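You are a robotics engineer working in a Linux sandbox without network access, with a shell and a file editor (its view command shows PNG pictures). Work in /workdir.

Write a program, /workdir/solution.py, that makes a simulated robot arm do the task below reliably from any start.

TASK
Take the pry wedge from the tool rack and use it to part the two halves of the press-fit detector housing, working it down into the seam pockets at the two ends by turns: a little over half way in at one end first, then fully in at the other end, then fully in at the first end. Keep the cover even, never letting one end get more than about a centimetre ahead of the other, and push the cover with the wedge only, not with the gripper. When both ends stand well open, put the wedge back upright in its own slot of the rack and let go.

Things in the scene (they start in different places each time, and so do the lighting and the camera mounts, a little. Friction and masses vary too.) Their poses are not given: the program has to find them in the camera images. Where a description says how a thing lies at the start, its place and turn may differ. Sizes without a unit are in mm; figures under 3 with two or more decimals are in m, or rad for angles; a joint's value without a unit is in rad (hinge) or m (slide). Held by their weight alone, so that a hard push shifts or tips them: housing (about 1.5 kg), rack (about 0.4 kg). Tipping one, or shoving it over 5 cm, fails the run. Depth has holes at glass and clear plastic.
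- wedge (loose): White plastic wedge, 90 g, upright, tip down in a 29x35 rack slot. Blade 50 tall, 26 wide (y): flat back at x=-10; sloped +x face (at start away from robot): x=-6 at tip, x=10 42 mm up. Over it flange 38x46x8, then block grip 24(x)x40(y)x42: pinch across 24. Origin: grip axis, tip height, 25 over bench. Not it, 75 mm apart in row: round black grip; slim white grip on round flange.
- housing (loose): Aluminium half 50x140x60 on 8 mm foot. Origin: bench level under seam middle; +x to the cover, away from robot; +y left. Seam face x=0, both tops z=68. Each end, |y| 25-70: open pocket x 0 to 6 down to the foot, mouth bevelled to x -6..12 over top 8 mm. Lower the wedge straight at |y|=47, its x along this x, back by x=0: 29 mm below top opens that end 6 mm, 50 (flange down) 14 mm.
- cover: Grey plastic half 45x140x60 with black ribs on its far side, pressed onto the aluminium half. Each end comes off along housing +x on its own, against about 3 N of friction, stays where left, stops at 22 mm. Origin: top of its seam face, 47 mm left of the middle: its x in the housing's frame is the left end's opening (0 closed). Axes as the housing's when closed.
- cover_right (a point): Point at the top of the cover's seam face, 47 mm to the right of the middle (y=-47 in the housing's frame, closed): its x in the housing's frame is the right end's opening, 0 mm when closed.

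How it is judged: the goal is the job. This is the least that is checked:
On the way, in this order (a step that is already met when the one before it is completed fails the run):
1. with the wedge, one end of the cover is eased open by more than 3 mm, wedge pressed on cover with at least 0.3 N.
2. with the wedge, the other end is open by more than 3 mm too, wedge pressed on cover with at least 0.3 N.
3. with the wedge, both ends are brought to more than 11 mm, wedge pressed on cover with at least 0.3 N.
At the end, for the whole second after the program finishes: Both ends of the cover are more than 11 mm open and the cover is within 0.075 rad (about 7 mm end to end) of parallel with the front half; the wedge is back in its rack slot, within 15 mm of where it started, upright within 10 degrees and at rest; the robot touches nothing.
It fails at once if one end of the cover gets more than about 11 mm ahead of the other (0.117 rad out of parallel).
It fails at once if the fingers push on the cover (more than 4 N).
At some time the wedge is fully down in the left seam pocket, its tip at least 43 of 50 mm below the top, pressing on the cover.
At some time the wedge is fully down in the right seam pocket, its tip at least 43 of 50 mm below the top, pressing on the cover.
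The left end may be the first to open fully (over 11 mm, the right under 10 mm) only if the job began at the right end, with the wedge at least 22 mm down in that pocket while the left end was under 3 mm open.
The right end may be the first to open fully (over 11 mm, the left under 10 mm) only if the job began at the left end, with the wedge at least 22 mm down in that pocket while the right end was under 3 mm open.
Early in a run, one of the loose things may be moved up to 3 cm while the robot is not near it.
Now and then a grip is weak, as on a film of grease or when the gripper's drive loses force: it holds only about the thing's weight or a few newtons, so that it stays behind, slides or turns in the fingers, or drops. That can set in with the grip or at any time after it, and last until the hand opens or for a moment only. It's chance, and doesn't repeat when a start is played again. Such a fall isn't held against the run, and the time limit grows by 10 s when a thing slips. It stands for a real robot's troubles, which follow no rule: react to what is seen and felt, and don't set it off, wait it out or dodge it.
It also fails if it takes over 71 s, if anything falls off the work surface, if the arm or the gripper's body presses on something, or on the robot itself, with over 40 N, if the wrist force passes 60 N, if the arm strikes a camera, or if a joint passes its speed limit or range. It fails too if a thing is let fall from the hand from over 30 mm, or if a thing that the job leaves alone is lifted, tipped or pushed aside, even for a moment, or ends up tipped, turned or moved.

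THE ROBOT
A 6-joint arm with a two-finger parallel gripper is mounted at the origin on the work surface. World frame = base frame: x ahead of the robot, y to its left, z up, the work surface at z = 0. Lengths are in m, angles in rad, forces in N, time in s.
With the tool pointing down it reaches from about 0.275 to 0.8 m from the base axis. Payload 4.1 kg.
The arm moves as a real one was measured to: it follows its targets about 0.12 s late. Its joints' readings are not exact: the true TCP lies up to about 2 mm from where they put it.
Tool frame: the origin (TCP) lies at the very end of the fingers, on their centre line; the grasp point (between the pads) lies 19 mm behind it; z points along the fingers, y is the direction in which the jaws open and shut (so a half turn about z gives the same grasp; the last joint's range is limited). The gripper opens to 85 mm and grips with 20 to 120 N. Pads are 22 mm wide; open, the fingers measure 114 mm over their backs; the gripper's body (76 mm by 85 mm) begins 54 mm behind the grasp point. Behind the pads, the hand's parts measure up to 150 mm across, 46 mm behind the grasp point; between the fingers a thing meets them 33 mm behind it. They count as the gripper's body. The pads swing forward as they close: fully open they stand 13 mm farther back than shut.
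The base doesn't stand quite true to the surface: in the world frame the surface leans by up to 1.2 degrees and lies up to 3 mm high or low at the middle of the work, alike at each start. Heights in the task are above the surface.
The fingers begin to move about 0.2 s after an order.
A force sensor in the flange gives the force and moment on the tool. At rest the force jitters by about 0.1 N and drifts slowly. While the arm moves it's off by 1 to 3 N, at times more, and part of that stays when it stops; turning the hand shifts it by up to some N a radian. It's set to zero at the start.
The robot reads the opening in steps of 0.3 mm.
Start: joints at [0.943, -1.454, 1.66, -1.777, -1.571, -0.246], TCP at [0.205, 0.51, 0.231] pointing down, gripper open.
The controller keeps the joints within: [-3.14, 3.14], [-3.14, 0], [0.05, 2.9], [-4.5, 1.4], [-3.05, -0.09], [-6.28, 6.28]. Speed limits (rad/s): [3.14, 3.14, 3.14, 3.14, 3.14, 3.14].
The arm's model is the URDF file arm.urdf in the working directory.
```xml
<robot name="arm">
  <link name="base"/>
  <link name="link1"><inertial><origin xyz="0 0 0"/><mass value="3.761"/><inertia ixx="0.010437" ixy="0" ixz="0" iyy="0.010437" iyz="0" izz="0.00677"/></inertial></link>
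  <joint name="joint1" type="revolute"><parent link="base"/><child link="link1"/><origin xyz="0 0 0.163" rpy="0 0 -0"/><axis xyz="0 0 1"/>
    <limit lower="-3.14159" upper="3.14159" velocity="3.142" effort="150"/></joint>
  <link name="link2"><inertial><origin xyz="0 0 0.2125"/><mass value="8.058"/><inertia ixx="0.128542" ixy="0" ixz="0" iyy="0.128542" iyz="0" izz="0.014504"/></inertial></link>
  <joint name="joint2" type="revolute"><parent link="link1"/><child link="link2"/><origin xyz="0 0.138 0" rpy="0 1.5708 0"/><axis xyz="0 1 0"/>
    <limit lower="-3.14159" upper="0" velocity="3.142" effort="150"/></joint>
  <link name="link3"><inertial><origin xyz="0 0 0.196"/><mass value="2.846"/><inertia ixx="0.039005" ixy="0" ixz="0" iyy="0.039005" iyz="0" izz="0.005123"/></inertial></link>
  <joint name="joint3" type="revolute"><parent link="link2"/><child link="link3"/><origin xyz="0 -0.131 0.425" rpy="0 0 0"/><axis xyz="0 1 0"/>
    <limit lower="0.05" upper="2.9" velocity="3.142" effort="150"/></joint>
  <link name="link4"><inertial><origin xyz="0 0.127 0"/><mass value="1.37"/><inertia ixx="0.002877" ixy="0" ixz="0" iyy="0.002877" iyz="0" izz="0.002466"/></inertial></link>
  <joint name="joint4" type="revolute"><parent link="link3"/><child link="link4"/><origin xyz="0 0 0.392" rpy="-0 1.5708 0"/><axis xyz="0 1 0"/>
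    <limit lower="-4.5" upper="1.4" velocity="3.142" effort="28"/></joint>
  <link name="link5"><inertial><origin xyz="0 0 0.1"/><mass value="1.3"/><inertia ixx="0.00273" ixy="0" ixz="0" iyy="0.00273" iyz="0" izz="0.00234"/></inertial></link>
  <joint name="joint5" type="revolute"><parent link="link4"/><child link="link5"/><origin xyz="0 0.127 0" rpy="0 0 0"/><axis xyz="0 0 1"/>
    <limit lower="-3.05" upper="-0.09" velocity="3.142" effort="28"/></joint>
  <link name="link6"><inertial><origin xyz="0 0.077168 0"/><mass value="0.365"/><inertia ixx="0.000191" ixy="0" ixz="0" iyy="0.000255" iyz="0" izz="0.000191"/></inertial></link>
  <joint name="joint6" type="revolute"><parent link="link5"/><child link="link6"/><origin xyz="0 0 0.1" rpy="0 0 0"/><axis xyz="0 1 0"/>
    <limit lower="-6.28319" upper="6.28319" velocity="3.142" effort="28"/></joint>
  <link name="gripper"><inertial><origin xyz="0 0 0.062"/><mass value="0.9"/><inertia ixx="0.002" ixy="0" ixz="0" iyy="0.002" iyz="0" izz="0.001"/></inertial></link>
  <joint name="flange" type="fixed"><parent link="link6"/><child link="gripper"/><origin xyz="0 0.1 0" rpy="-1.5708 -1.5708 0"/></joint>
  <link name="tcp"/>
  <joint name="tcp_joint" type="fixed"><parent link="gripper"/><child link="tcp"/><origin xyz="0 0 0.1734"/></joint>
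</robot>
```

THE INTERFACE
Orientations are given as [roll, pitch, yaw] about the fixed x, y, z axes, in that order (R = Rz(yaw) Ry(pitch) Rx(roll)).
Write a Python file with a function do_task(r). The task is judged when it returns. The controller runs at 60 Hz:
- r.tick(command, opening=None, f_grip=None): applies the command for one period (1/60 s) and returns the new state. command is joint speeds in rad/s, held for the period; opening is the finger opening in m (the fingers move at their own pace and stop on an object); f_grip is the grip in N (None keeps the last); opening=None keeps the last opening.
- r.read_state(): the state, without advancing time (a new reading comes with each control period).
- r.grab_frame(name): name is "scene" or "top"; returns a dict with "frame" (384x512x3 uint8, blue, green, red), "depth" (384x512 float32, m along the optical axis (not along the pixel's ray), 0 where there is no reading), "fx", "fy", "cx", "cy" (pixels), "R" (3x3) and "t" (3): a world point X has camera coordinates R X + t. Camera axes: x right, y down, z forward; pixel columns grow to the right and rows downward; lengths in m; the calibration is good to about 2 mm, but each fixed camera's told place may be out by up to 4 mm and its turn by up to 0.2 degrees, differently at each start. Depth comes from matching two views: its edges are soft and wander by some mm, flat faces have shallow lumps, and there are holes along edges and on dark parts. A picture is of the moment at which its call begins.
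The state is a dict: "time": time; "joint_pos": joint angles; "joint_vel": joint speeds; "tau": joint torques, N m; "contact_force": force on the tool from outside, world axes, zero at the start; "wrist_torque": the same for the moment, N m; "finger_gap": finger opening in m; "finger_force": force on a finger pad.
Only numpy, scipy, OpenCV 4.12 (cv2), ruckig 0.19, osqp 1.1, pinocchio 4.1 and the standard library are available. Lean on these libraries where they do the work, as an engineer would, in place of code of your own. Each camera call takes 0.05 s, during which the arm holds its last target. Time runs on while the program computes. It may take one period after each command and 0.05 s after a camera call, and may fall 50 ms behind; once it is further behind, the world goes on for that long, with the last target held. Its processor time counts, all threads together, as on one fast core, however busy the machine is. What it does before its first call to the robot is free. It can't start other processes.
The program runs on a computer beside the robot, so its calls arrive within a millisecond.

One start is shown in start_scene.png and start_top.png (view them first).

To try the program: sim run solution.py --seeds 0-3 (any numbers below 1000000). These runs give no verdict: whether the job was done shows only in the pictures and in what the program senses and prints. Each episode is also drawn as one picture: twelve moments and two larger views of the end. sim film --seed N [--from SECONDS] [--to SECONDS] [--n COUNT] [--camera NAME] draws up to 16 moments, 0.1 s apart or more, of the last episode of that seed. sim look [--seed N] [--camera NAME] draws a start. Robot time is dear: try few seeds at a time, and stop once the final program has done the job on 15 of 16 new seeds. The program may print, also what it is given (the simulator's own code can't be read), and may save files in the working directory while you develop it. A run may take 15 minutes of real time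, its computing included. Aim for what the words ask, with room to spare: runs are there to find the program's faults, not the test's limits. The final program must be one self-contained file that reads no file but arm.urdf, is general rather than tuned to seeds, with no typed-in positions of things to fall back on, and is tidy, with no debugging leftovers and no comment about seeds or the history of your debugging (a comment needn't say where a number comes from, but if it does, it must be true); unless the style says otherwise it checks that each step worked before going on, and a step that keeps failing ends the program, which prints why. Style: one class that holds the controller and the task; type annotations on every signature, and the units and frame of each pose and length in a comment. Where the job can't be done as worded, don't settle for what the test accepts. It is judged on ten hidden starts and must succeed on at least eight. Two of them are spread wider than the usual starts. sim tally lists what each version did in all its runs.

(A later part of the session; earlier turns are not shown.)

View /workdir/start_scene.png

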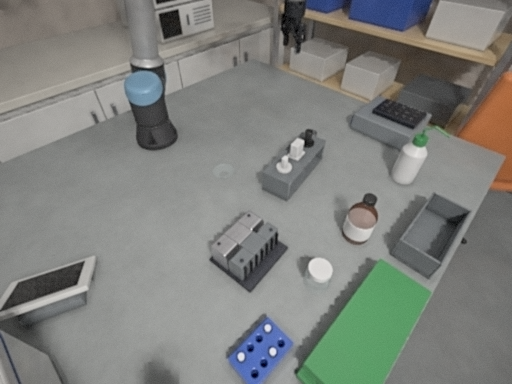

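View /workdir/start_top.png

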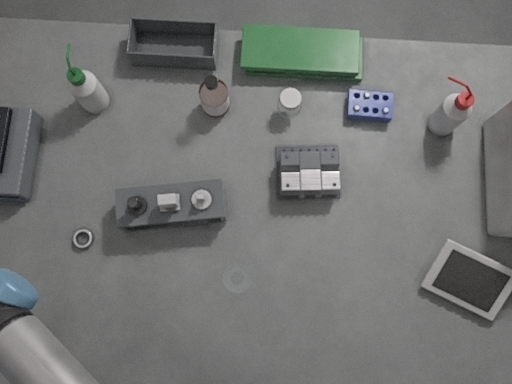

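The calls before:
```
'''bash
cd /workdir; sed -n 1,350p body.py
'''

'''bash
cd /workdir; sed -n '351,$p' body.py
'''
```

```text
class HousingOpener:
    """Controller and task. A step that goes wrong raises RuntimeError and is tried again."""

    def __init__(self, robot: Any) -> None:
        self.robot = robot
        self.model = pin.buildModelFromUrdf("arm.urdf")
        self.data = self.model.createData()
        self.tcp_frame = self.model.getFrameId("tcp")
        self.state = robot.read_state()
        self.joints = np.array(self.state["joint_pos"], float)  # rad, as commanded
        self.force = np.zeros(3)  # N, smoothed, world axes
        self.bench = np.eye(4)  # bench frame in the world
        self.camera_bench: dict[str, Array] = {}  # bench frame in the world, as each camera reckons it
        self.top_camera = np.zeros(3)  # m
        self.tcp = self.forward(self.joints)  # as commanded

        self.clutter = np.zeros(MAP_SHAPE, np.float32)  # m, heights of the things to leave alone
        self.elbow_room = np.zeros(MAP_SHAPE)  # m, distance to the nearest tall one of them
        self.rack, self.housing = np.eye(4), np.eye(4)
        self.rack_view: View = {}  # scene pictures from when each was last located
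        self.housing_view: View = {}
        self.slot = np.eye(4)  # pose of the wedge in its own slot, rack frame
        self.wedge = np.eye(4)  # where the wedge was last known to be
        self.located = True  # the wedge was seen at rest there, and has not been touched since
        self.grasp: Optional[Array] = None  # TCP pose in the wedge frame while the wedge is held
        self.grasp_width = 0.0  # m
        self.grasp_sound = False  # held from straight above, and not found to have slipped
        self.closed: Optional[Array] = None  # m, what the two ends measured while closed
        self.openings: Optional[Array] = None  # m, left and right end; None until seen afresh
        self.seam = 0.0005  # m, housing frame: x at which the wedge's back meets the seam face
        self.driven = [0.0, 0.0]  # m, depth that the tip has been driven to at each end

    # ---------------------------------------------------------------- arm

    def forward(self, joints: Array) -> Array:
        """TCP pose at the joint angles (rad)."""
        pin.framesForwardKinematics(self.model, self.data, joints)
        return np.linalg.inv(self.bench) @ self.data.oMf[self.tcp_frame].homogeneous

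    def inverse(self, tcp: Array, joints: Array) -> Optional[Array]:
        """Joint angles (rad) near `joints` for a TCP pose; None if out of reach or of range."""
        goal = pin.SE3(self.bench @ tcp)
        for _ in range(10):
            pin.framesForwardKinematics(self.model, self.data, joints)
            error = pin.log6(self.data.oMf[self.tcp_frame].actInv(goal)).vector
            if np.abs(error).max() < 1e-6:
                room = np.minimum(joints - self.model.lowerPositionLimit, self.model.upperPositionLimit - joints)
                return joints if room.min() > 0.08 else None
            jacobian = pin.computeFrameJacobian(self.model, self.data, joints, self.tcp_frame)
            joints = joints + np.linalg.solve(jacobian, error).clip(-0.5, 0.5)
        return None

    def joint_path(self, goal: Array, joints: Array, steps: int = 8) -> Optional[Array]:
        """Joint angles (rad) along the straight move from `joints` to a TCP pose, if there is one."""
        start, path = self.forward(joints), [joints]
        for share in np.arange(1, steps + 1) / steps:
            joints = self.inverse(blend(start, goal, share), joints)
            if joints is None or np.abs(joints - path[-1]).max() > 0.8:
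                return None
            path.append(joints)
        return np.array(path)

    def arm_points(self, joints: Array) -> Array:
        """Points (m) along the middle of the arm, from the shoulder to the gripper's body."""
        tcp = self.forward(joints)
        chain = [self.data.oMi[2].translation, self.data.oMi[2].act(np.array([0.0, 0.0, 0.425]))]
        chain += [self.data.oMi[joint].translation for joint in range(3, 7)]
        chain = np.vstack([carry(np.linalg.inv(self.bench), np.array(chain)), carry(tcp, -0.06 * UP)])
        return np.concatenate([np.linspace(a, b, 8) for a, b in zip(chain, chain[1:])])

    def command(self, tcp: Array, opening: Optional[float] = None) -> None:
        """Send one period's command towards a TCP pose, and notice if the wedge has left the hand."""
        joints = self.inverse(tcp, self.joints)
        if joints is None:
            raise RuntimeError("a pose is out of reach")
        speeds = ((joints - self.joints) / DT).clip(-2.6, 2.6)
        self.state = self.robot.tick(speeds, opening=opening, f_grip=GRIP_FORCE)
        self.joints, self.tcp = self.joints + speeds * DT, tcp
        self.force += 0.4 * (np.array(self.state["contact_force"]) - self.force)
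        if self.grasp is not None:
            if self.state["finger_gap"] > 0.016:
                self.wedge = self.tcp @ np.linalg.inv(self.grasp)
            else:
                self.grasp = None

    def pause(self, seconds: float) -> Array:
        """Hold still; returns the force (N, world axes) at the end."""
        forces = []
        for _ in range(round(seconds / DT)):
            self.command(self.tcp)
            forces.append(self.state["contact_force"])
        return np.mean(forces[-5:], axis=0)

    def move(self, goal: Array, speed: float = 0.5, most_force: float = 25.0) -> None:
        """Move the TCP straight to a pose at up to `speed` (m/s); stop if it meets `most_force` (N)."""
        start, holding = self.tcp, self.grasp is not None
        if np.allclose(start, goal, atol=1e-5):
            return
        path = self.joint_path(goal, self.joints)
        if path is None:
            raise RuntimeError("a pose is out of reach")
        length = max(np.linalg.norm(goal[:3, 3] - start[:3, 3]), 0.2 * np.linalg.norm(turn_between(start, goal)))
        joint_rate = np.abs(np.diff(path, axis=0)).max() * (len(path) - 1) / length
        limits, profile = ruckig.InputParameter(1), ruckig.Trajectory(1)
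        limits.target_position = [length]
        limits.max_velocity = [min(speed, 2.0 / max(joint_rate, 1e-6))]
        limits.max_acceleration, limits.max_jerk = [1.2 if holding else 1.8], [12.0]
        ruckig.Ruckig(1).calculate(limits, profile)
        rest = self.force.copy()
        for time in np.arange(DT, profile.duration + DT, DT):
            self.command(blend(start, goal, profile.at_time(min(time, profile.duration))[0][0] / length))
            if np.linalg.norm(self.force) > max(most_force, np.linalg.norm(rest) + 5):
                self.command(self.forward(np.array(self.state["joint_pos"])))
                self.grasp_sound = False
                raise RuntimeError("the hand met something on its way")
        if holding:
            self.require_wedge()

    def underhang(self, tcp: Array) -> float:
        """How far (m) the hand and what it holds reach below the TCP at a pose."""
        points = carry(tcp, hand_points(0.05))
        if self.grasp is not None:
            points = np.r_[points, carry(tcp @ np.linalg.inv(self.grasp), WEDGE["corners"])]
        return float(tcp[2, 3] - points[:, 2].min())

    def travel_height(self, goal: Array, obstacles: Array) -> float:
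        """TCP height (m) at which the way to a pose is clear."""
        cells = map_cells(np.linspace(self.tcp[:3, 3], goal[:3, 3], 60))
        ground = max(obstacles[cells].max(), HOUSING_TOP)
        return float(ground + CARRY_ROOM + max(self.underhang(blend(self.tcp, goal, share))
                                               for share in (0.0, 0.5, 1.0)))

    def travel_obstacles(self) -> Array:
        """Height map (m) that the lowest point under the TCP has to clear."""
        obstacles = self.obstacles()
        if self.grasp is None:
            obstacles[map_cells(carry(self.wedge, WEDGE["corners"]))] = 0.135
        return np.maximum(widen(obstacles, 0.036), widen(obstacles, 0.09) - 0.08)

    def travel(self, goal: Array) -> None:
        """Rise and cross to over a TCP pose, ending at it if it is high enough, else above it."""
        height = self.travel_height(goal, self.travel_obstacles())
        if height > self.tcp[2, 3] + 0.003:
            self.move(raised(self.tcp, height - self.tcp[2, 3]), 0.25)
        self.move(raised(goal, max(height - goal[2, 3], 0.0)), 0.6 if self.grasp is None else 0.35)

    def set_fingers(self, opening: float) -> None:
        """Order an opening (m) and wait until the fingers have come to rest."""
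        self.command(self.tcp, opening)
        self.pause(0.3)
        for _ in range(15):
            gap = self.state["finger_gap"]
            self.pause(0.1)
            if abs(self.state["finger_gap"] - gap) < 0.0005:
                break

    def feel_down(self, lowest: float, speed: Callable[[float], float], touch: float,
                  give: Optional[Array] = None) -> tuple[bool, Array]:
        """Lower the wedge until it meets `touch` (N) from below or its origin is at height `lowest` (m).

        `speed` (m/s) depends on the height of the wedge's origin (m). The hand yields to force along
        the direction `give`, and slows down while it does. Returns whether the wedge met something,
        and its pose at that moment.
        """
        rest = self.pause(0.15)
        self.require_wedge()
        at_end = 0.0
        while at_end < 0.25:
            force = self.force - rest
            if force[2] > touch:
                actual = self.forward(np.array(self.state["joint_pos"]))
                self.move(raised(actual, 0.0003), most_force=np.inf)
                return True, actual @ np.linalg.inv(self.grasp)
            velocity = -UP * min(speed(self.wedge[2, 3]), (self.wedge[2, 3] - lowest) / DT)
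            if give is not None:
                side = float(force @ give)
                velocity = (velocity * np.clip(1 - (abs(side) - 1.2) / 2, 0.15, 1)
                            + give * np.clip(0.0008 * side, -0.005, 0.005))
            self.command(pose(velocity * DT) @ self.tcp)
            self.require_wedge()
            at_end += DT * (self.wedge[2, 3] - lowest < 1e-5)
        return False, self.wedge

    # ---------------------------------------------------------------- seeing

    def views(self) -> tuple[View, View]:
        """Top and scene pictures, taken once the arm has caught up."""
        self.pause(0.15)
        top, scene = (make_view(self.robot.grab_frame(name), self.camera_bench[name]) for name in CAMERAS)
        return top, scene

    def obstacles(self) -> Array:
        """Height map (m) of everything but the wedge."""
        heights = self.clutter.copy()
        reach = 0.052 + (0.018 if max(self.driven) > 0 else 0.0)  # m, to the cover's ribs
        block = self.housing @ pose(((reach - 0.060) / 2, 0, 0))
        heights[within(self.housing @ pose((0.010, 0, 0)), MAP_POINTS, (0.068, 0.076))] = 0.008
        heights[within(block, MAP_POINTS, ((reach + 0.060) / 2, HOUSING_HALF[1]))] = HOUSING_TOP
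        heights[within(self.rack, MAP_POINTS, RACK_HALF)] = RACK_TOP
        for y in (-SLOT_PITCH, 0.0, SLOT_PITCH):
            if abs(y - self.slot[1, 3]) > SLOT_PITCH / 2:
                away = np.linalg.norm(MAP_POINTS - carry(self.rack, np.array([0, y, 0])), axis=-1)
                heights[away < 0.025], heights[away < 0.013] = 0.083, 0.126
        return heights

    def survey(self) -> None:
        """Find the bench, the rack, the wedge and the housing, and reconcile the two cameras."""
        pictures = {name: self.robot.grab_frame(name) for name in CAMERAS}
        planes = {name: fit_plane(make_view(picture, np.eye(4))) for name, picture in pictures.items()}
        self.camera_bench = {name: plane_pose(plane) for name, plane in planes.items()}
        self.bench = plane_pose(np.mean(list(planes.values()), axis=0))
        self.tcp = self.forward(self.joints)
        top, scene = (make_view(pictures[name], self.camera_bench[name]) for name in CAMERAS)
        heights = height_map(top)
        away = np.radians(np.arange(-87, 90, 6))
        rack = self.rack_in(top, heights, away)
        wedge, quality = max((fit_wedge([top], rack @ pose((0, y, RACK_TOP - BLADE_LENGTH)), SLOT_DOUBT,
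                                        BLADE_LENGTH, 8, 80) for y in (-SLOT_PITCH, 0.0, SLOT_PITCH)),
                             key=lambda fit: fit[1])
        if quality < WEDGE_SEEN:
            raise RuntimeError("no wedge is to be seen in the rack")
        self.slot = np.linalg.inv(rack) @ wedge
        self.slot = pose((*self.slot[:2, 3], RACK_TOP - BLADE_LENGTH), UP * yaw_of(self.slot) / 2)

        other, quality = fit_wedge([scene], wedge, (0.005, 0.005, 2e-4, 1e-3, 1e-3, 0.005), BLADE_LENGTH)
        offset = (other[:3, 3] - wedge[:3, 3]) * (0.5, 0.5, 0) * (quality > WEDGE_SEEN)
        self.camera_bench["top"] = self.camera_bench["top"] @ pose(-offset)
        self.camera_bench["scene"] = self.camera_bench["scene"] @ pose(offset)
        top, scene = (make_view(pictures[name], self.camera_bench[name]) for name in CAMERAS)
        heights = height_map(top)
        self.top_camera = eye(top)
        self.rack = pose(offset) @ rack
        self.wedge = self.rack @ self.slot
        self.rack_view = without_wedge(scene, self.wedge)
        self.housing, self.housing_view = self.housing_in(top, heights, away), scene

        heights[heights == UNSEEN] = 0.02  # clear things have no depth
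        heights[heights < 0.007] = 0.0
        for point in self.arm_points(self.joints):
            heights[within(pose(point), MAP_POINTS, (0.1, 0.1))] = 0.0
        heights[within(self.rack, MAP_POINTS, np.add(RACK_HALF, 0.03))] = 0.0
        heights[within(self.housing, MAP_POINTS, np.add(HOUSING_HALF, 0.035))] = 0.0
        self.clutter = heights
        self.elbow_room = ndimage.distance_transform_edt(heights < 0.03) * MAP_CELL

    @staticmethod
    def rack_in(top: View, heights: Array, yaws: Array) -> Array:
        """Pose of the rack in the top picture and its height map, heading near one of `yaws` (rad)."""
        guess, fit = find_block((heights > 0.060) & (heights < 0.140), RACK_HALF, yaws)
        if fit < 0.65:
            raise RuntimeError("the rack is not to be seen")
        return fit_rack(top, guess)

    @staticmethod
    def housing_in(top: View, heights: Array, yaws: Array) -> Array:
        """Pose of the closed housing, found as in `rack_in`."""
        guess, fit = find_block((heights > 0.055) & (heights < 0.090), HOUSING_HALF, yaws)
        found, reverse = (fit_housing(top, guess @ pose(turn=UP * yaw) @ pose((0.0025, 0, 0))) for yaw in (0.0, np.pi))
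        housing, contrast = reverse if reverse[1] > found[1] + 0.12 else found
        if fit < 0.6 or contrast < HOUSING_SEEN:
            raise RuntimeError("the housing is not to be seen")
        return housing

    def look_at(self, frame: Array, half: Any) -> tuple[View, View]:
        """Take the arm out of the top camera's view of a rectangle, and return both pictures.

        The rectangle has the level pose `frame` and the half size `half` (m).
        """
        camera = self.top_camera
        area = carry(frame, np.array([(x * half[0], y * half[1], HOUSING_TOP)
                                      for x in (-1, 0, 1) for y in (-1, -0.5, 0, 0.5, 1)]))
        rays = (area - camera) / np.linalg.norm(area - camera, axis=1)[:, None]
        obstacles = self.travel_obstacles()

        def clear(joints: Array) -> bool:
            arm = self.arm_points(joints) - camera
            return bool(((arm ** 2).sum(1)[:, None] - (arm @ rays.T) ** 2).min() > 0.068 ** 2)

        if not clear(self.joints):
            upright = pose(turn=aligning(self.tcp[:3, 2], -UP)) @ self.tcp
            spots = np.mgrid[0.25:0.62:0.03, -0.42:0.43:0.03].reshape(2, -1).T
            spots = spots[np.linalg.norm(spots, axis=1) > 0.33]
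            cost = (np.linalg.norm(spots - self.tcp[:2, 3], axis=1) + np.linalg.norm(spots - frame[:2, 3], axis=1)
                    + 3 * obstacles[map_cells(spots)] + 3 * np.maximum(0.25 - self.elbow_room[map_cells(spots)], 0))
            for spot in spots[np.argsort(cost)]:
                upright[:2, 3] = spot
                upright[2, 3] = max(self.travel_height(upright, obstacles), 0.17)
                path = self.joint_path(upright, self.joints, 4)
                if path is not None and clear(path[-1]):
                    break
            else:
                raise RuntimeError("the arm can't get out of the top camera's view")
            self.travel(upright)
        return self.views()

    def rack_moved(self, scene: View) -> bool:
        """Whether a scene picture shows the rack away from where it was located."""
        return has_moved(self.rack_view, scene, self.rack, RACK_HALF, RACK_TOP)

    def housing_moved(self, scene: View) -> bool:
        """Whether a scene picture shows the closed housing away from where it was located."""
        return has_moved(self.housing_view, scene, self.housing, HOUSING_HALF, HOUSING_TOP)

    def locate_rack(self) -> None:
        """Find the rack again."""
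        top, scene = self.look_at(self.rack, np.add(RACK_HALF, 0.03))
        before = self.rack if self.in_slot() else None
        self.rack = self.rack_in(top, height_map(top), yaw_of(self.rack) + NEARBY_YAWS)
        self.rack_view = without_wedge(scene, self.rack @ self.slot)
        if before is not None:
            self.wedge = self.rack @ np.linalg.inv(before) @ self.wedge

    def inspect(self) -> None:
        """Find the housing again and measure how far its ends are open."""
        untouched = max(self.driven) == 0
        top, scene = self.look_at(self.housing @ pose((0.006, 0, 0)), (0.08, 0.09) if untouched else (0.052, 0.068))
        housing, contrast = fit_housing(top, self.housing)
        if contrast < HOUSING_SURE or np.linalg.norm((housing - self.housing)[:3, 3]) > 0.006:
            housing = self.housing_in(top, height_map(top), yaw_of(self.housing) + NEARBY_YAWS)
        if np.linalg.norm((housing - self.housing)[:3, 3]) > 0.002 or self.housing_moved(scene):
            self.housing_view = scene
        self.housing = housing
        openings, contrast = fit_cover(top, housing)
        if contrast < COVER_SEEN:
            raise RuntimeError("the cover is not to be seen")
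        if untouched and self.closed is None:
            self.closed = openings.clip(-0.001, 0.001)
        self.openings = openings - self.closed
        print(f"{self.state['time']:.1f} s: ends open by {1000 * self.openings[LEFT]:.1f} mm (left) "
              f"and {1000 * self.openings[RIGHT]:.1f} mm (right)")

    def check_hold(self, scene: View) -> None:
        """See whether the held wedge has slid or turned in the fingers, and take that in."""
        if self.grasp is None:
            return
        across_x = abs(self.grasp[0, 1]) > 0.7
        doubt = (0.001, 0.005, 0.012, 0.2, 0.005, 0.005) if across_x else (0.005, 0.001, 0.012, 0.005, 0.2, 0.005)
        _, as_assumed = fit_wedge([scene], self.wedge, (0.0015, 0.0015, 0.001, 0.005, 0.005, 0.005), rounds=4)
        wedge, quality = fit_wedge([scene], self.wedge, doubt, count=250)
        if quality > max(as_assumed + 0.04, 0.35) and np.linalg.norm(wedge[:3, 3] - self.wedge[:3, 3]) > 0.007:
            self.wedge, self.grasp, self.grasp_sound = wedge, np.linalg.inv(wedge) @ self.tcp, False

    def locate_wedge(self) -> None:
        """Find the wedge, standing or lying, around where it was last known to be."""
        near = pose((*carry(self.wedge, WEDGE_MIDDLE)[:2], 0))
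        for reach in (0.07, 0.16):
            top, scene = self.look_at(near, (reach, reach))
            heights, ground = height_map(top), widen(self.obstacles(), 0.008)
            loose = ((heights > ground + 0.008) & (heights < 0.165)
                     & within(near, MAP_POINTS, (reach + 0.15, reach + 0.15))).astype(np.uint8)
```

```text
            labels, count = ndimage.label(cv2.morphologyEx(loose, cv2.MORPH_OPEN, np.ones((3, 3))))
            sizes = np.bincount(labels.ravel())[1:]
            fits = [self.wedge_at(top, scene, labels == label + 1, ground)
                    for label in np.argsort(-sizes)[:2] if sizes[label] > 25]
            wedge, quality = max(fits, key=lambda fit: fit[1], default=(self.wedge, 0.0))
            if quality > WEDGE_SEEN:
                self.wedge, self.located = wedge, True
                return
        raise RuntimeError("the wedge is not to be seen")

    def in_slot(self) -> bool:
        """Whether the wedge was seen standing upright in its own slot."""
        home = np.linalg.inv(self.rack @ self.slot) @ self.wedge
        return bool(self.located and home[2, 2] > np.cos(0.1)
                    and np.linalg.norm(carry(home, WEDGE_MIDDLE) - WEDGE_MIDDLE) < 0.010)

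    def wedge_at(self, top: View, scene: View, patch: Array, ground: Array) -> tuple[Array, float]:
        """Pose and quality of a wedge fitted to a patch of the map standing over `ground` (m)."""
        points = cloud(top)
        points = points[patch[map_cells(points)] & (points[:, 2] > ground[map_cells(points)] + 0.008)
                        & (points[:, 2] < 0.165)]
        centre = points.mean(0)
        standing = pose((*centre[:2], np.percentile(points[:, 2], 80) - 0.100), UP * yaw_of(self.wedge))
        guesses = [standing] if standing[2, 3] > 0.005 else []
        axis = np.linalg.svd(points - centre, full_matrices=False)[2][0]
        level = np.cross(UP, axis) / np.linalg.norm(np.cross(UP, axis))
        for end in (axis, -axis):
            guess = pose(centre - 0.010 * UP - WEDGE_MIDDLE[2] * end)
            guess[:3, :3] = np.c_[level, np.cross(end, level), end]
            guesses += [about_middle(guess, UP * roll) for roll in np.arange(4) * np.pi / 2]

        def worth(fit: tuple[Array, float]) -> float:
            local = carry(np.linalg.inv(fit[0]), points)
            away = np.min([(local @ planes[:, :3].T + planes[:, 3]).max(1) for planes in WEDGE["planes"]], axis=0)
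            sunk = max(-carry(fit[0], WEDGE["corners"])[:, 2].min() - 0.004, 0.0)
            return fit[1] - 0.3 * np.mean(away > 0.007) - 10 * sunk

        views = [top, scene]
        fits = [fit_wedge(views, guess, (0.004, 0.004, 0.005, 0.15, 0.15, 0.15), rounds=6, count=80)
                for guess in guesses]
        fits = [fit_wedge(views, fit[0], (0.002, 0.002, 0.002, 0.05, 0.05, 0.08))
                for fit in sorted(fits, key=worth)[-3:]]
        best = max(fits, key=worth)
        wedge = best[0]
        if wedge[2, 2] > 0.7 and wedge[:3, 0] @ self.wedge[:3, 0] < 0:
            wedge = about_middle(wedge, UP * np.pi)  # its head looks alike from both sides
        return settled(wedge), worth(best)

    # ---------------------------------------------------------------- handling the wedge

    def require_wedge(self) -> None:
        """Raise if the wedge is no longer in the hand."""
        if self.grasp is None:
            raise RuntimeError("the wedge has left the hand")

    def grip_weak(self) -> bool:
        """Whether the pads press with far less than the force ordered."""
        return bool(self.state["finger_force"] < GRIP_FORCE / 4)

    def room_maps(self) -> tuple[Array, Array]:
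        """Height maps (m) that the hand's outside and the wrist's middle have to stay above."""
        obstacles = self.obstacles()
        return widen(obstacles, 0.004) + 0.003, widen(obstacles, 0.05) + 0.085

    def fits(self, tcp: Array, width: float, maps: tuple[Array, Array]) -> bool:
        """Whether the arm can come down to a TCP pose, open for a `width` (m), clear of `room_maps`."""
        hand = carry(tcp, hand_points(width + FINGER_ROOM))
        if tcp[2, 2] > 0.05 or (hand[:, 2] < maps[0][map_cells(hand)]).any():
            return False
        above = self.joint_path(raised(tcp, 0.12), self.joints)
        path = None if above is None else self.joint_path(tcp, above[-1], 3)
        if path is None:
            return False
        arm = self.arm_points(path[-1])
        wrist, upper_arm = arm[21:-4], arm[:8]
        return bool((wrist[:, 2] > maps[1][map_cells(wrist)]).all() and path[:, 2].max() < 2.65
                    and min(above[:, 2].min(), path[:, 2].min()) > 0.4
                    and np.linalg.norm(wrist[:, :2], axis=1).min() > 0.22
                    and np.linalg.norm(wrist[:, None] - upper_arm, axis=-1).min() > 0.15)

    def home_for(self, grasp: Array, width: float, maps: tuple[Array, Array]) -> Optional[Array]:
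        """Pose in its slot, as at the start or else turned round, that the wedge can be put to by a grasp."""
        homes = [self.rack @ self.slot @ pose(turn=UP * yaw) for yaw in (0.0, np.pi)]
        if grasp[2, 2] < -0.95:
            return homes[0]
        return next((home for home in homes if width in GRIP_WIDTHS and self.fits(home @ grasp, width, maps)), None)

    def nearest_first(self, wedge: Array, grasps: list[Array]) -> list[Array]:
        """Grasps of a wedge pose, sorted by how far the hand has to turn for them."""
        return sorted(grasps, key=lambda grasp: np.linalg.norm(turn_between(self.tcp, wedge @ grasp)))

    def choose_grasp(self) -> tuple[Array, float]:
        """Grasp (TCP pose in the wedge frame) and pinched width (m) for the wedge where it is.

        It is the least leaning one that there is room for both here and at the rack, or else just here.
        """
        if self.in_slot():
            return self.nearest_first(self.wedge, [grasp_pose(0, flip) for flip in (False, True)])[0], GRIP_WIDTHS[0]
        maps, just_here = self.room_maps(), None
        for lean, height, across, width in HOLDS:
            if abs(self.wedge[2, across]) > 0.6:
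                continue
            for back in (0.0, 0.004, 0.008, 0.012) if lean else (0.0,):
                grasps = [grasp_pose(across, flip, np.radians(sign * lean), back, height)
                          for sign in (1, -1) for flip in (False, True)]
                for grasp in self.nearest_first(self.wedge, grasps):
                    if (self.wedge @ grasp)[2, 2] < -0.4 and self.fits(self.wedge @ grasp, width, maps):
                        if self.home_for(grasp, width, maps) is not None:
                            return grasp, width
                        if just_here is None or (self.wedge @ just_here[0])[2, 2] > -0.9:
                            just_here = grasp, width
        if just_here is None:
            raise RuntimeError("there is no room to grasp the wedge")
        return just_here

    def close_on(self, grasp: Array, width: float) -> None:
        """Close the hand, at `grasp` in the wedge frame, and check that it pinches `width` (m) firmly."""
        self.set_fingers(0.0)
        if abs(self.state["finger_gap"] - width) > 0.004:
            raise RuntimeError("the fingers did not close on the wedge's grip")
        if self.grip_weak():
            raise RuntimeError("the fingers closed without force")
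        self.grasp, self.grasp_width = grasp, width

    def pick(self) -> None:
        """Grasp the wedge where it was seen."""
        grasp, width = self.choose_grasp()
        before = self.wedge @ grasp @ pose(-0.05 * UP)
        self.command(self.tcp, RACK_OPENING if self.in_slot() else width + FINGER_ROOM)
        self.travel(before)
        if self.in_slot() and self.rack_moved(self.views()[1]):
            self.locate_rack()
            return
        self.located = False
        if self.tcp[2, 2] > -0.99:
            self.move(before, 0.25)
        self.move(self.wedge @ grasp @ pose(-0.012 * UP), 0.15, 12.0)
        self.move(self.wedge @ grasp, 0.04, 12.0)
        self.close_on(grasp, width)
        self.grasp_sound = bool(grasp[2, 2] < -0.99 and width == GRIP_WIDTHS[0] and self.wedge[2, 2] > 0.9)

    def let_go(self, wedge: Array) -> None:
        """Release the wedge, at rest at the given pose, draw the hand back and see that it stays there."""
        self.grasp, self.wedge = None, wedge
        self.set_fingers(self.grasp_width + FINGER_ROOM)
        self.move(self.tcp @ pose(-0.06 * UP), 0.25)
        seen, quality = fit_wedge(list(self.views()), wedge, (0.003, 0.003, 0.002, 0.03, 0.03, 0.03),
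                                  BLADE_LENGTH if wedge[2, 2] > 0.7 else -np.inf)
        self.located = bool(quality > WEDGE_SURE and np.abs(carry(seen - wedge, WEDGE["corners"])).max() < 0.008)
        if self.located:
            self.wedge = settled(seen)

    def lay_down(self) -> None:
        """Lay the held wedge on a free part of the bench, turned so that it can go to the rack from there."""
        maps, across = self.room_maps(), int(abs(self.grasp[1, 1]) > 0.7)
        spots = np.mgrid[0.30:0.62:0.03, -0.36:0.37:0.03, 0:1].reshape(3, -1).T
        spots = spots[widen(self.obstacles(), 0.07)[map_cells(spots)] == 0]
        underside = np.sign(self.grasp[1 - across, 2]) * np.eye(3)[1 - across]
        flat = lying(pose(turn=aligning(underside, -UP)), 0.0)
        lean = min(np.radians((35, -35)), key=lambda angle: (flat @ grasp_pose(across, False, angle))[2, 2])
        regrasps = [grasp_pose(across, flip, lean, 0.012) for flip in (False, True)]
        for spot in sorted(spots, key=lambda p: np.linalg.norm(p[:2] - self.tcp[:2, 3]))[:60]:
            for heading in np.arctan2(spot[1], spot[0]) + np.radians((-90, 90, -120, 120, -60, 60)):
                wedge = pose(turn=UP * (heading - np.arctan2(flat[1, 2], flat[0, 2]))) @ flat
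                wedge[:2, 3] += (spot - carry(wedge, WEDGE_MIDDLE))[:2]
                if (any(self.fits(wedge @ grasp, GRIP_WIDTHS[across] + 0.02, maps) for grasp in regrasps)
                        and self.fits(raised(wedge @ self.grasp, 0.005), self.grasp_width, maps)):
                    self.travel(wedge @ self.grasp)
                    self.move(raised(wedge @ self.grasp, 0.014), 0.25)
                    self.feel_down(wedge[2, 3] - 0.010, lambda _: 0.018, 3.0)
                    self.let_go(wedge)
                    return
        raise RuntimeError("there is no room to lay the wedge down")

    def set_down(self) -> None:
        """Put the held wedge into its slot and let go; lay it on the bench if this grasp can't do that."""
        for _ in range(2):
            self.require_wedge()
            home = self.home_for(self.grasp, self.grasp_width, self.room_maps())
            if home is None:
                self.lay_down()
                return
            self.travel(raised(home, BLADE_LENGTH + 0.02) @ self.grasp)
            scene = self.views()[1]
            if not self.rack_moved(scene):
                self.check_hold(scene)
                break
            self.locate_rack()
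        else:
            raise RuntimeError("the rack does not stay in its place")
        for x, y in ((0, 0), (0, 0.005), (0, -0.005), (0.006, 0), (0.003, 0.009), (0.003, -0.009)):
            self.require_wedge()
            self.move(raised(home @ pose((x, y, 0)), BLADE_LENGTH + 0.02) @ self.grasp, 0.15)
            touched, wedge = self.feel_down(
                home[2, 3] - 0.015, lambda z: 0.015 if abs(z - RACK_TOP) < 0.004 or z < home[2, 3] + 0.006 else 0.04,
                3.0, self.rack[:3, 0])
            if touched and wedge[2, 3] < home[2, 3] + 0.025:
                self.let_go(raised(wedge, home[2, 3] - wedge[2, 3]))
                return
            self.move(raised(self.tcp, RACK_TOP + 0.02 - self.wedge[2, 3]), 0.15)
        raise RuntimeError("the wedge does not go into its slot")

    def handle_wedge(self, done: Callable[[], bool]) -> None:
        """Find, pick up and set down the wedge, as the case may be, until `done` holds."""
        for _ in range(12):
            if done():
                return
            if self.grasp is not None:
                self.set_down()
            elif self.located:
                self.pick()
            else:
                self.set_fingers(max(RACK_OPENING, self.state["finger_gap"]))
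                self.locate_wedge()
                if not self.in_slot():
                    self.openings = None
        raise RuntimeError("the wedge can't be brought under control")

    # ---------------------------------------------------------------- the job

    def over_pocket(self, end: int, x: float, depth: float) -> Array:
        """TCP pose with the wedge's back at `x` (m, housing frame) and its tip `depth` (m) below the top."""
        self.require_wedge()
        y = POCKET_Y if end == LEFT else -POCKET_Y
        return self.housing @ pose((x - BLADE_BACK, y, HOUSING_TOP - depth)) @ self.grasp

    def gauge_tip(self) -> None:
        """Lower the tip onto the top of the aluminium half, to learn how far it hangs."""
        touched, wedge = self.feel_down(HOUSING_TOP - 0.012, lambda z: 0.035 if z > HOUSING_TOP + 0.005 else 0.01, 2.5)
        error = wedge[2, 3] - HOUSING_TOP
        self.move(raised(self.tcp, 0.006 if touched else 0.040), 0.1)
        if not touched:
            self.openings = None
            raise RuntimeError("the tip did not find the top of the housing")
        self.grasp = pose(UP * error) @ self.grasp
        if abs(error) > 0.006:
            self.grasp_sound = False
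            raise RuntimeError("the wedge has slid in the fingers")

    def stroke(self, end: int, depth: float) -> None:
        """Drive the wedge into a pocket, to `depth` (m) or to its flange, its back on the seam face."""
        full = depth >= BLADE_LENGTH
        above = self.over_pocket(end, self.seam if full else -0.022, -CARRY_ROOM)
        self.travel(above)
        self.move(above, 0.2)
        scene = self.views()[1]
        if max(self.driven) == 0 and self.housing_moved(scene):
            self.openings = None
            raise RuntimeError("the housing has been moved")
        self.check_hold(scene)
        if not self.grasp_sound:
            raise RuntimeError("the wedge has slipped in the fingers")
        if self.grip_weak():
            self.grasp_sound = False
            raise RuntimeError("the grip has lost its force")
        if not full:
            self.gauge_tip()
            self.move(self.over_pocket(end, self.seam, -0.006), 0.2)
        self.openings = None

        def speed(height: float) -> float:
            down = HOUSING_TOP - height
            return 0.035 if down < -0.003 else 0.012 if down < 0.009 else 0.02 if down < 0.046 else 0.008

        touched, wedge = self.feel_down(HOUSING_TOP - depth - 0.012 * full, speed, 9.0, self.housing[:3, 0])
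        reached = HOUSING_TOP - wedge[2, 3]
        arrived = (touched and reached > 0.014) if full else not touched
        if arrived:
            self.driven[end] = depth
            self.seam = (np.linalg.inv(self.housing) @ wedge)[0, 3] + BLADE_BACK
        if full and arrived and (abs(reached - BLADE_LENGTH) > 0.004 or self.grip_weak()):
            print(f"{self.state['time']:.1f} s: the grip has given way; gripping afresh in the pocket")
            self.regrip(raised(wedge, reached - BLADE_LENGTH))
        self.move(raised(self.tcp, HOUSING_TOP + CARRY_ROOM - self.wedge[2, 3]), 0.18, 40.0)
        if not arrived:
            self.grasp_sound = self.grasp_sound and -0.004 < reached < 0.010
            raise RuntimeError(f"the wedge stopped {1000 * reached:.0f} mm into the pocket")

    def regrip(self, wedge: Array) -> None:
        """Open and close the hand again on the wedge, which stands on its flange at pose `wedge`."""
        self.grasp, self.wedge = None, wedge
        self.set_fingers(self.grasp_width + FINGER_ROOM)
        grasp = self.nearest_first(wedge, [grasp_pose(0, flip) for flip in (False, True)])[0]
        self.move(wedge @ grasp, 0.04, 12.0)
        self.close_on(grasp, self.grasp_width)

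    def pry(self, end: int, depth: float, opening: float) -> None:
        """Work one end with the tip `depth` (m) down, and check that it is open by `opening` (m)."""
        def ready() -> bool:
            return self.grasp is not None and self.grasp_sound

        for _ in range(3):
            worked = self.driven[end] >= depth
            if worked:
                self.handle_wedge(lambda: ready() or self.in_slot())
                if self.openings is None:
                    self.inspect()
                if self.openings[end] >= opening:
                    return
            self.handle_wedge(ready)
            if self.openings is None:
                self.inspect()
            self.stroke(end, min(depth + 0.002 * worked, BLADE_LENGTH))
        raise RuntimeError("the end does not open far enough")

    def run(self) -> None:
        """Do the steps in turn, trying each a few times."""
        steps: list[tuple[str, Callable[[], None]]] = [
            ("survey the bench", self.survey),
            ("ease the left end", lambda: self.pry(LEFT, HALF_DEPTH, HALF_OPEN)),
            ("open the right end", lambda: self.pry(RIGHT, BLADE_LENGTH, FULL_OPEN)),
            ("open the left end", lambda: self.pry(LEFT, BLADE_LENGTH, FULL_OPEN)),
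            ("put the wedge back", lambda: self.handle_wedge(self.in_slot))]
        for name, step in steps:
            for _ in range(TRIES):
                try:
                    step()
                    break
                except RuntimeError as trouble:
                    print(f"{self.state['time']:.1f} s: {name}: {trouble}")
            else:
                print(f"Giving up: could not {name}.")
                return
        print(f"{self.state['time']:.1f} s: both ends are open and the wedge is back in its slot.")


def do_task(r: Any) -> None:
    """Entry point; `r` is the robot."""
    HousingOpener(r).run()
```

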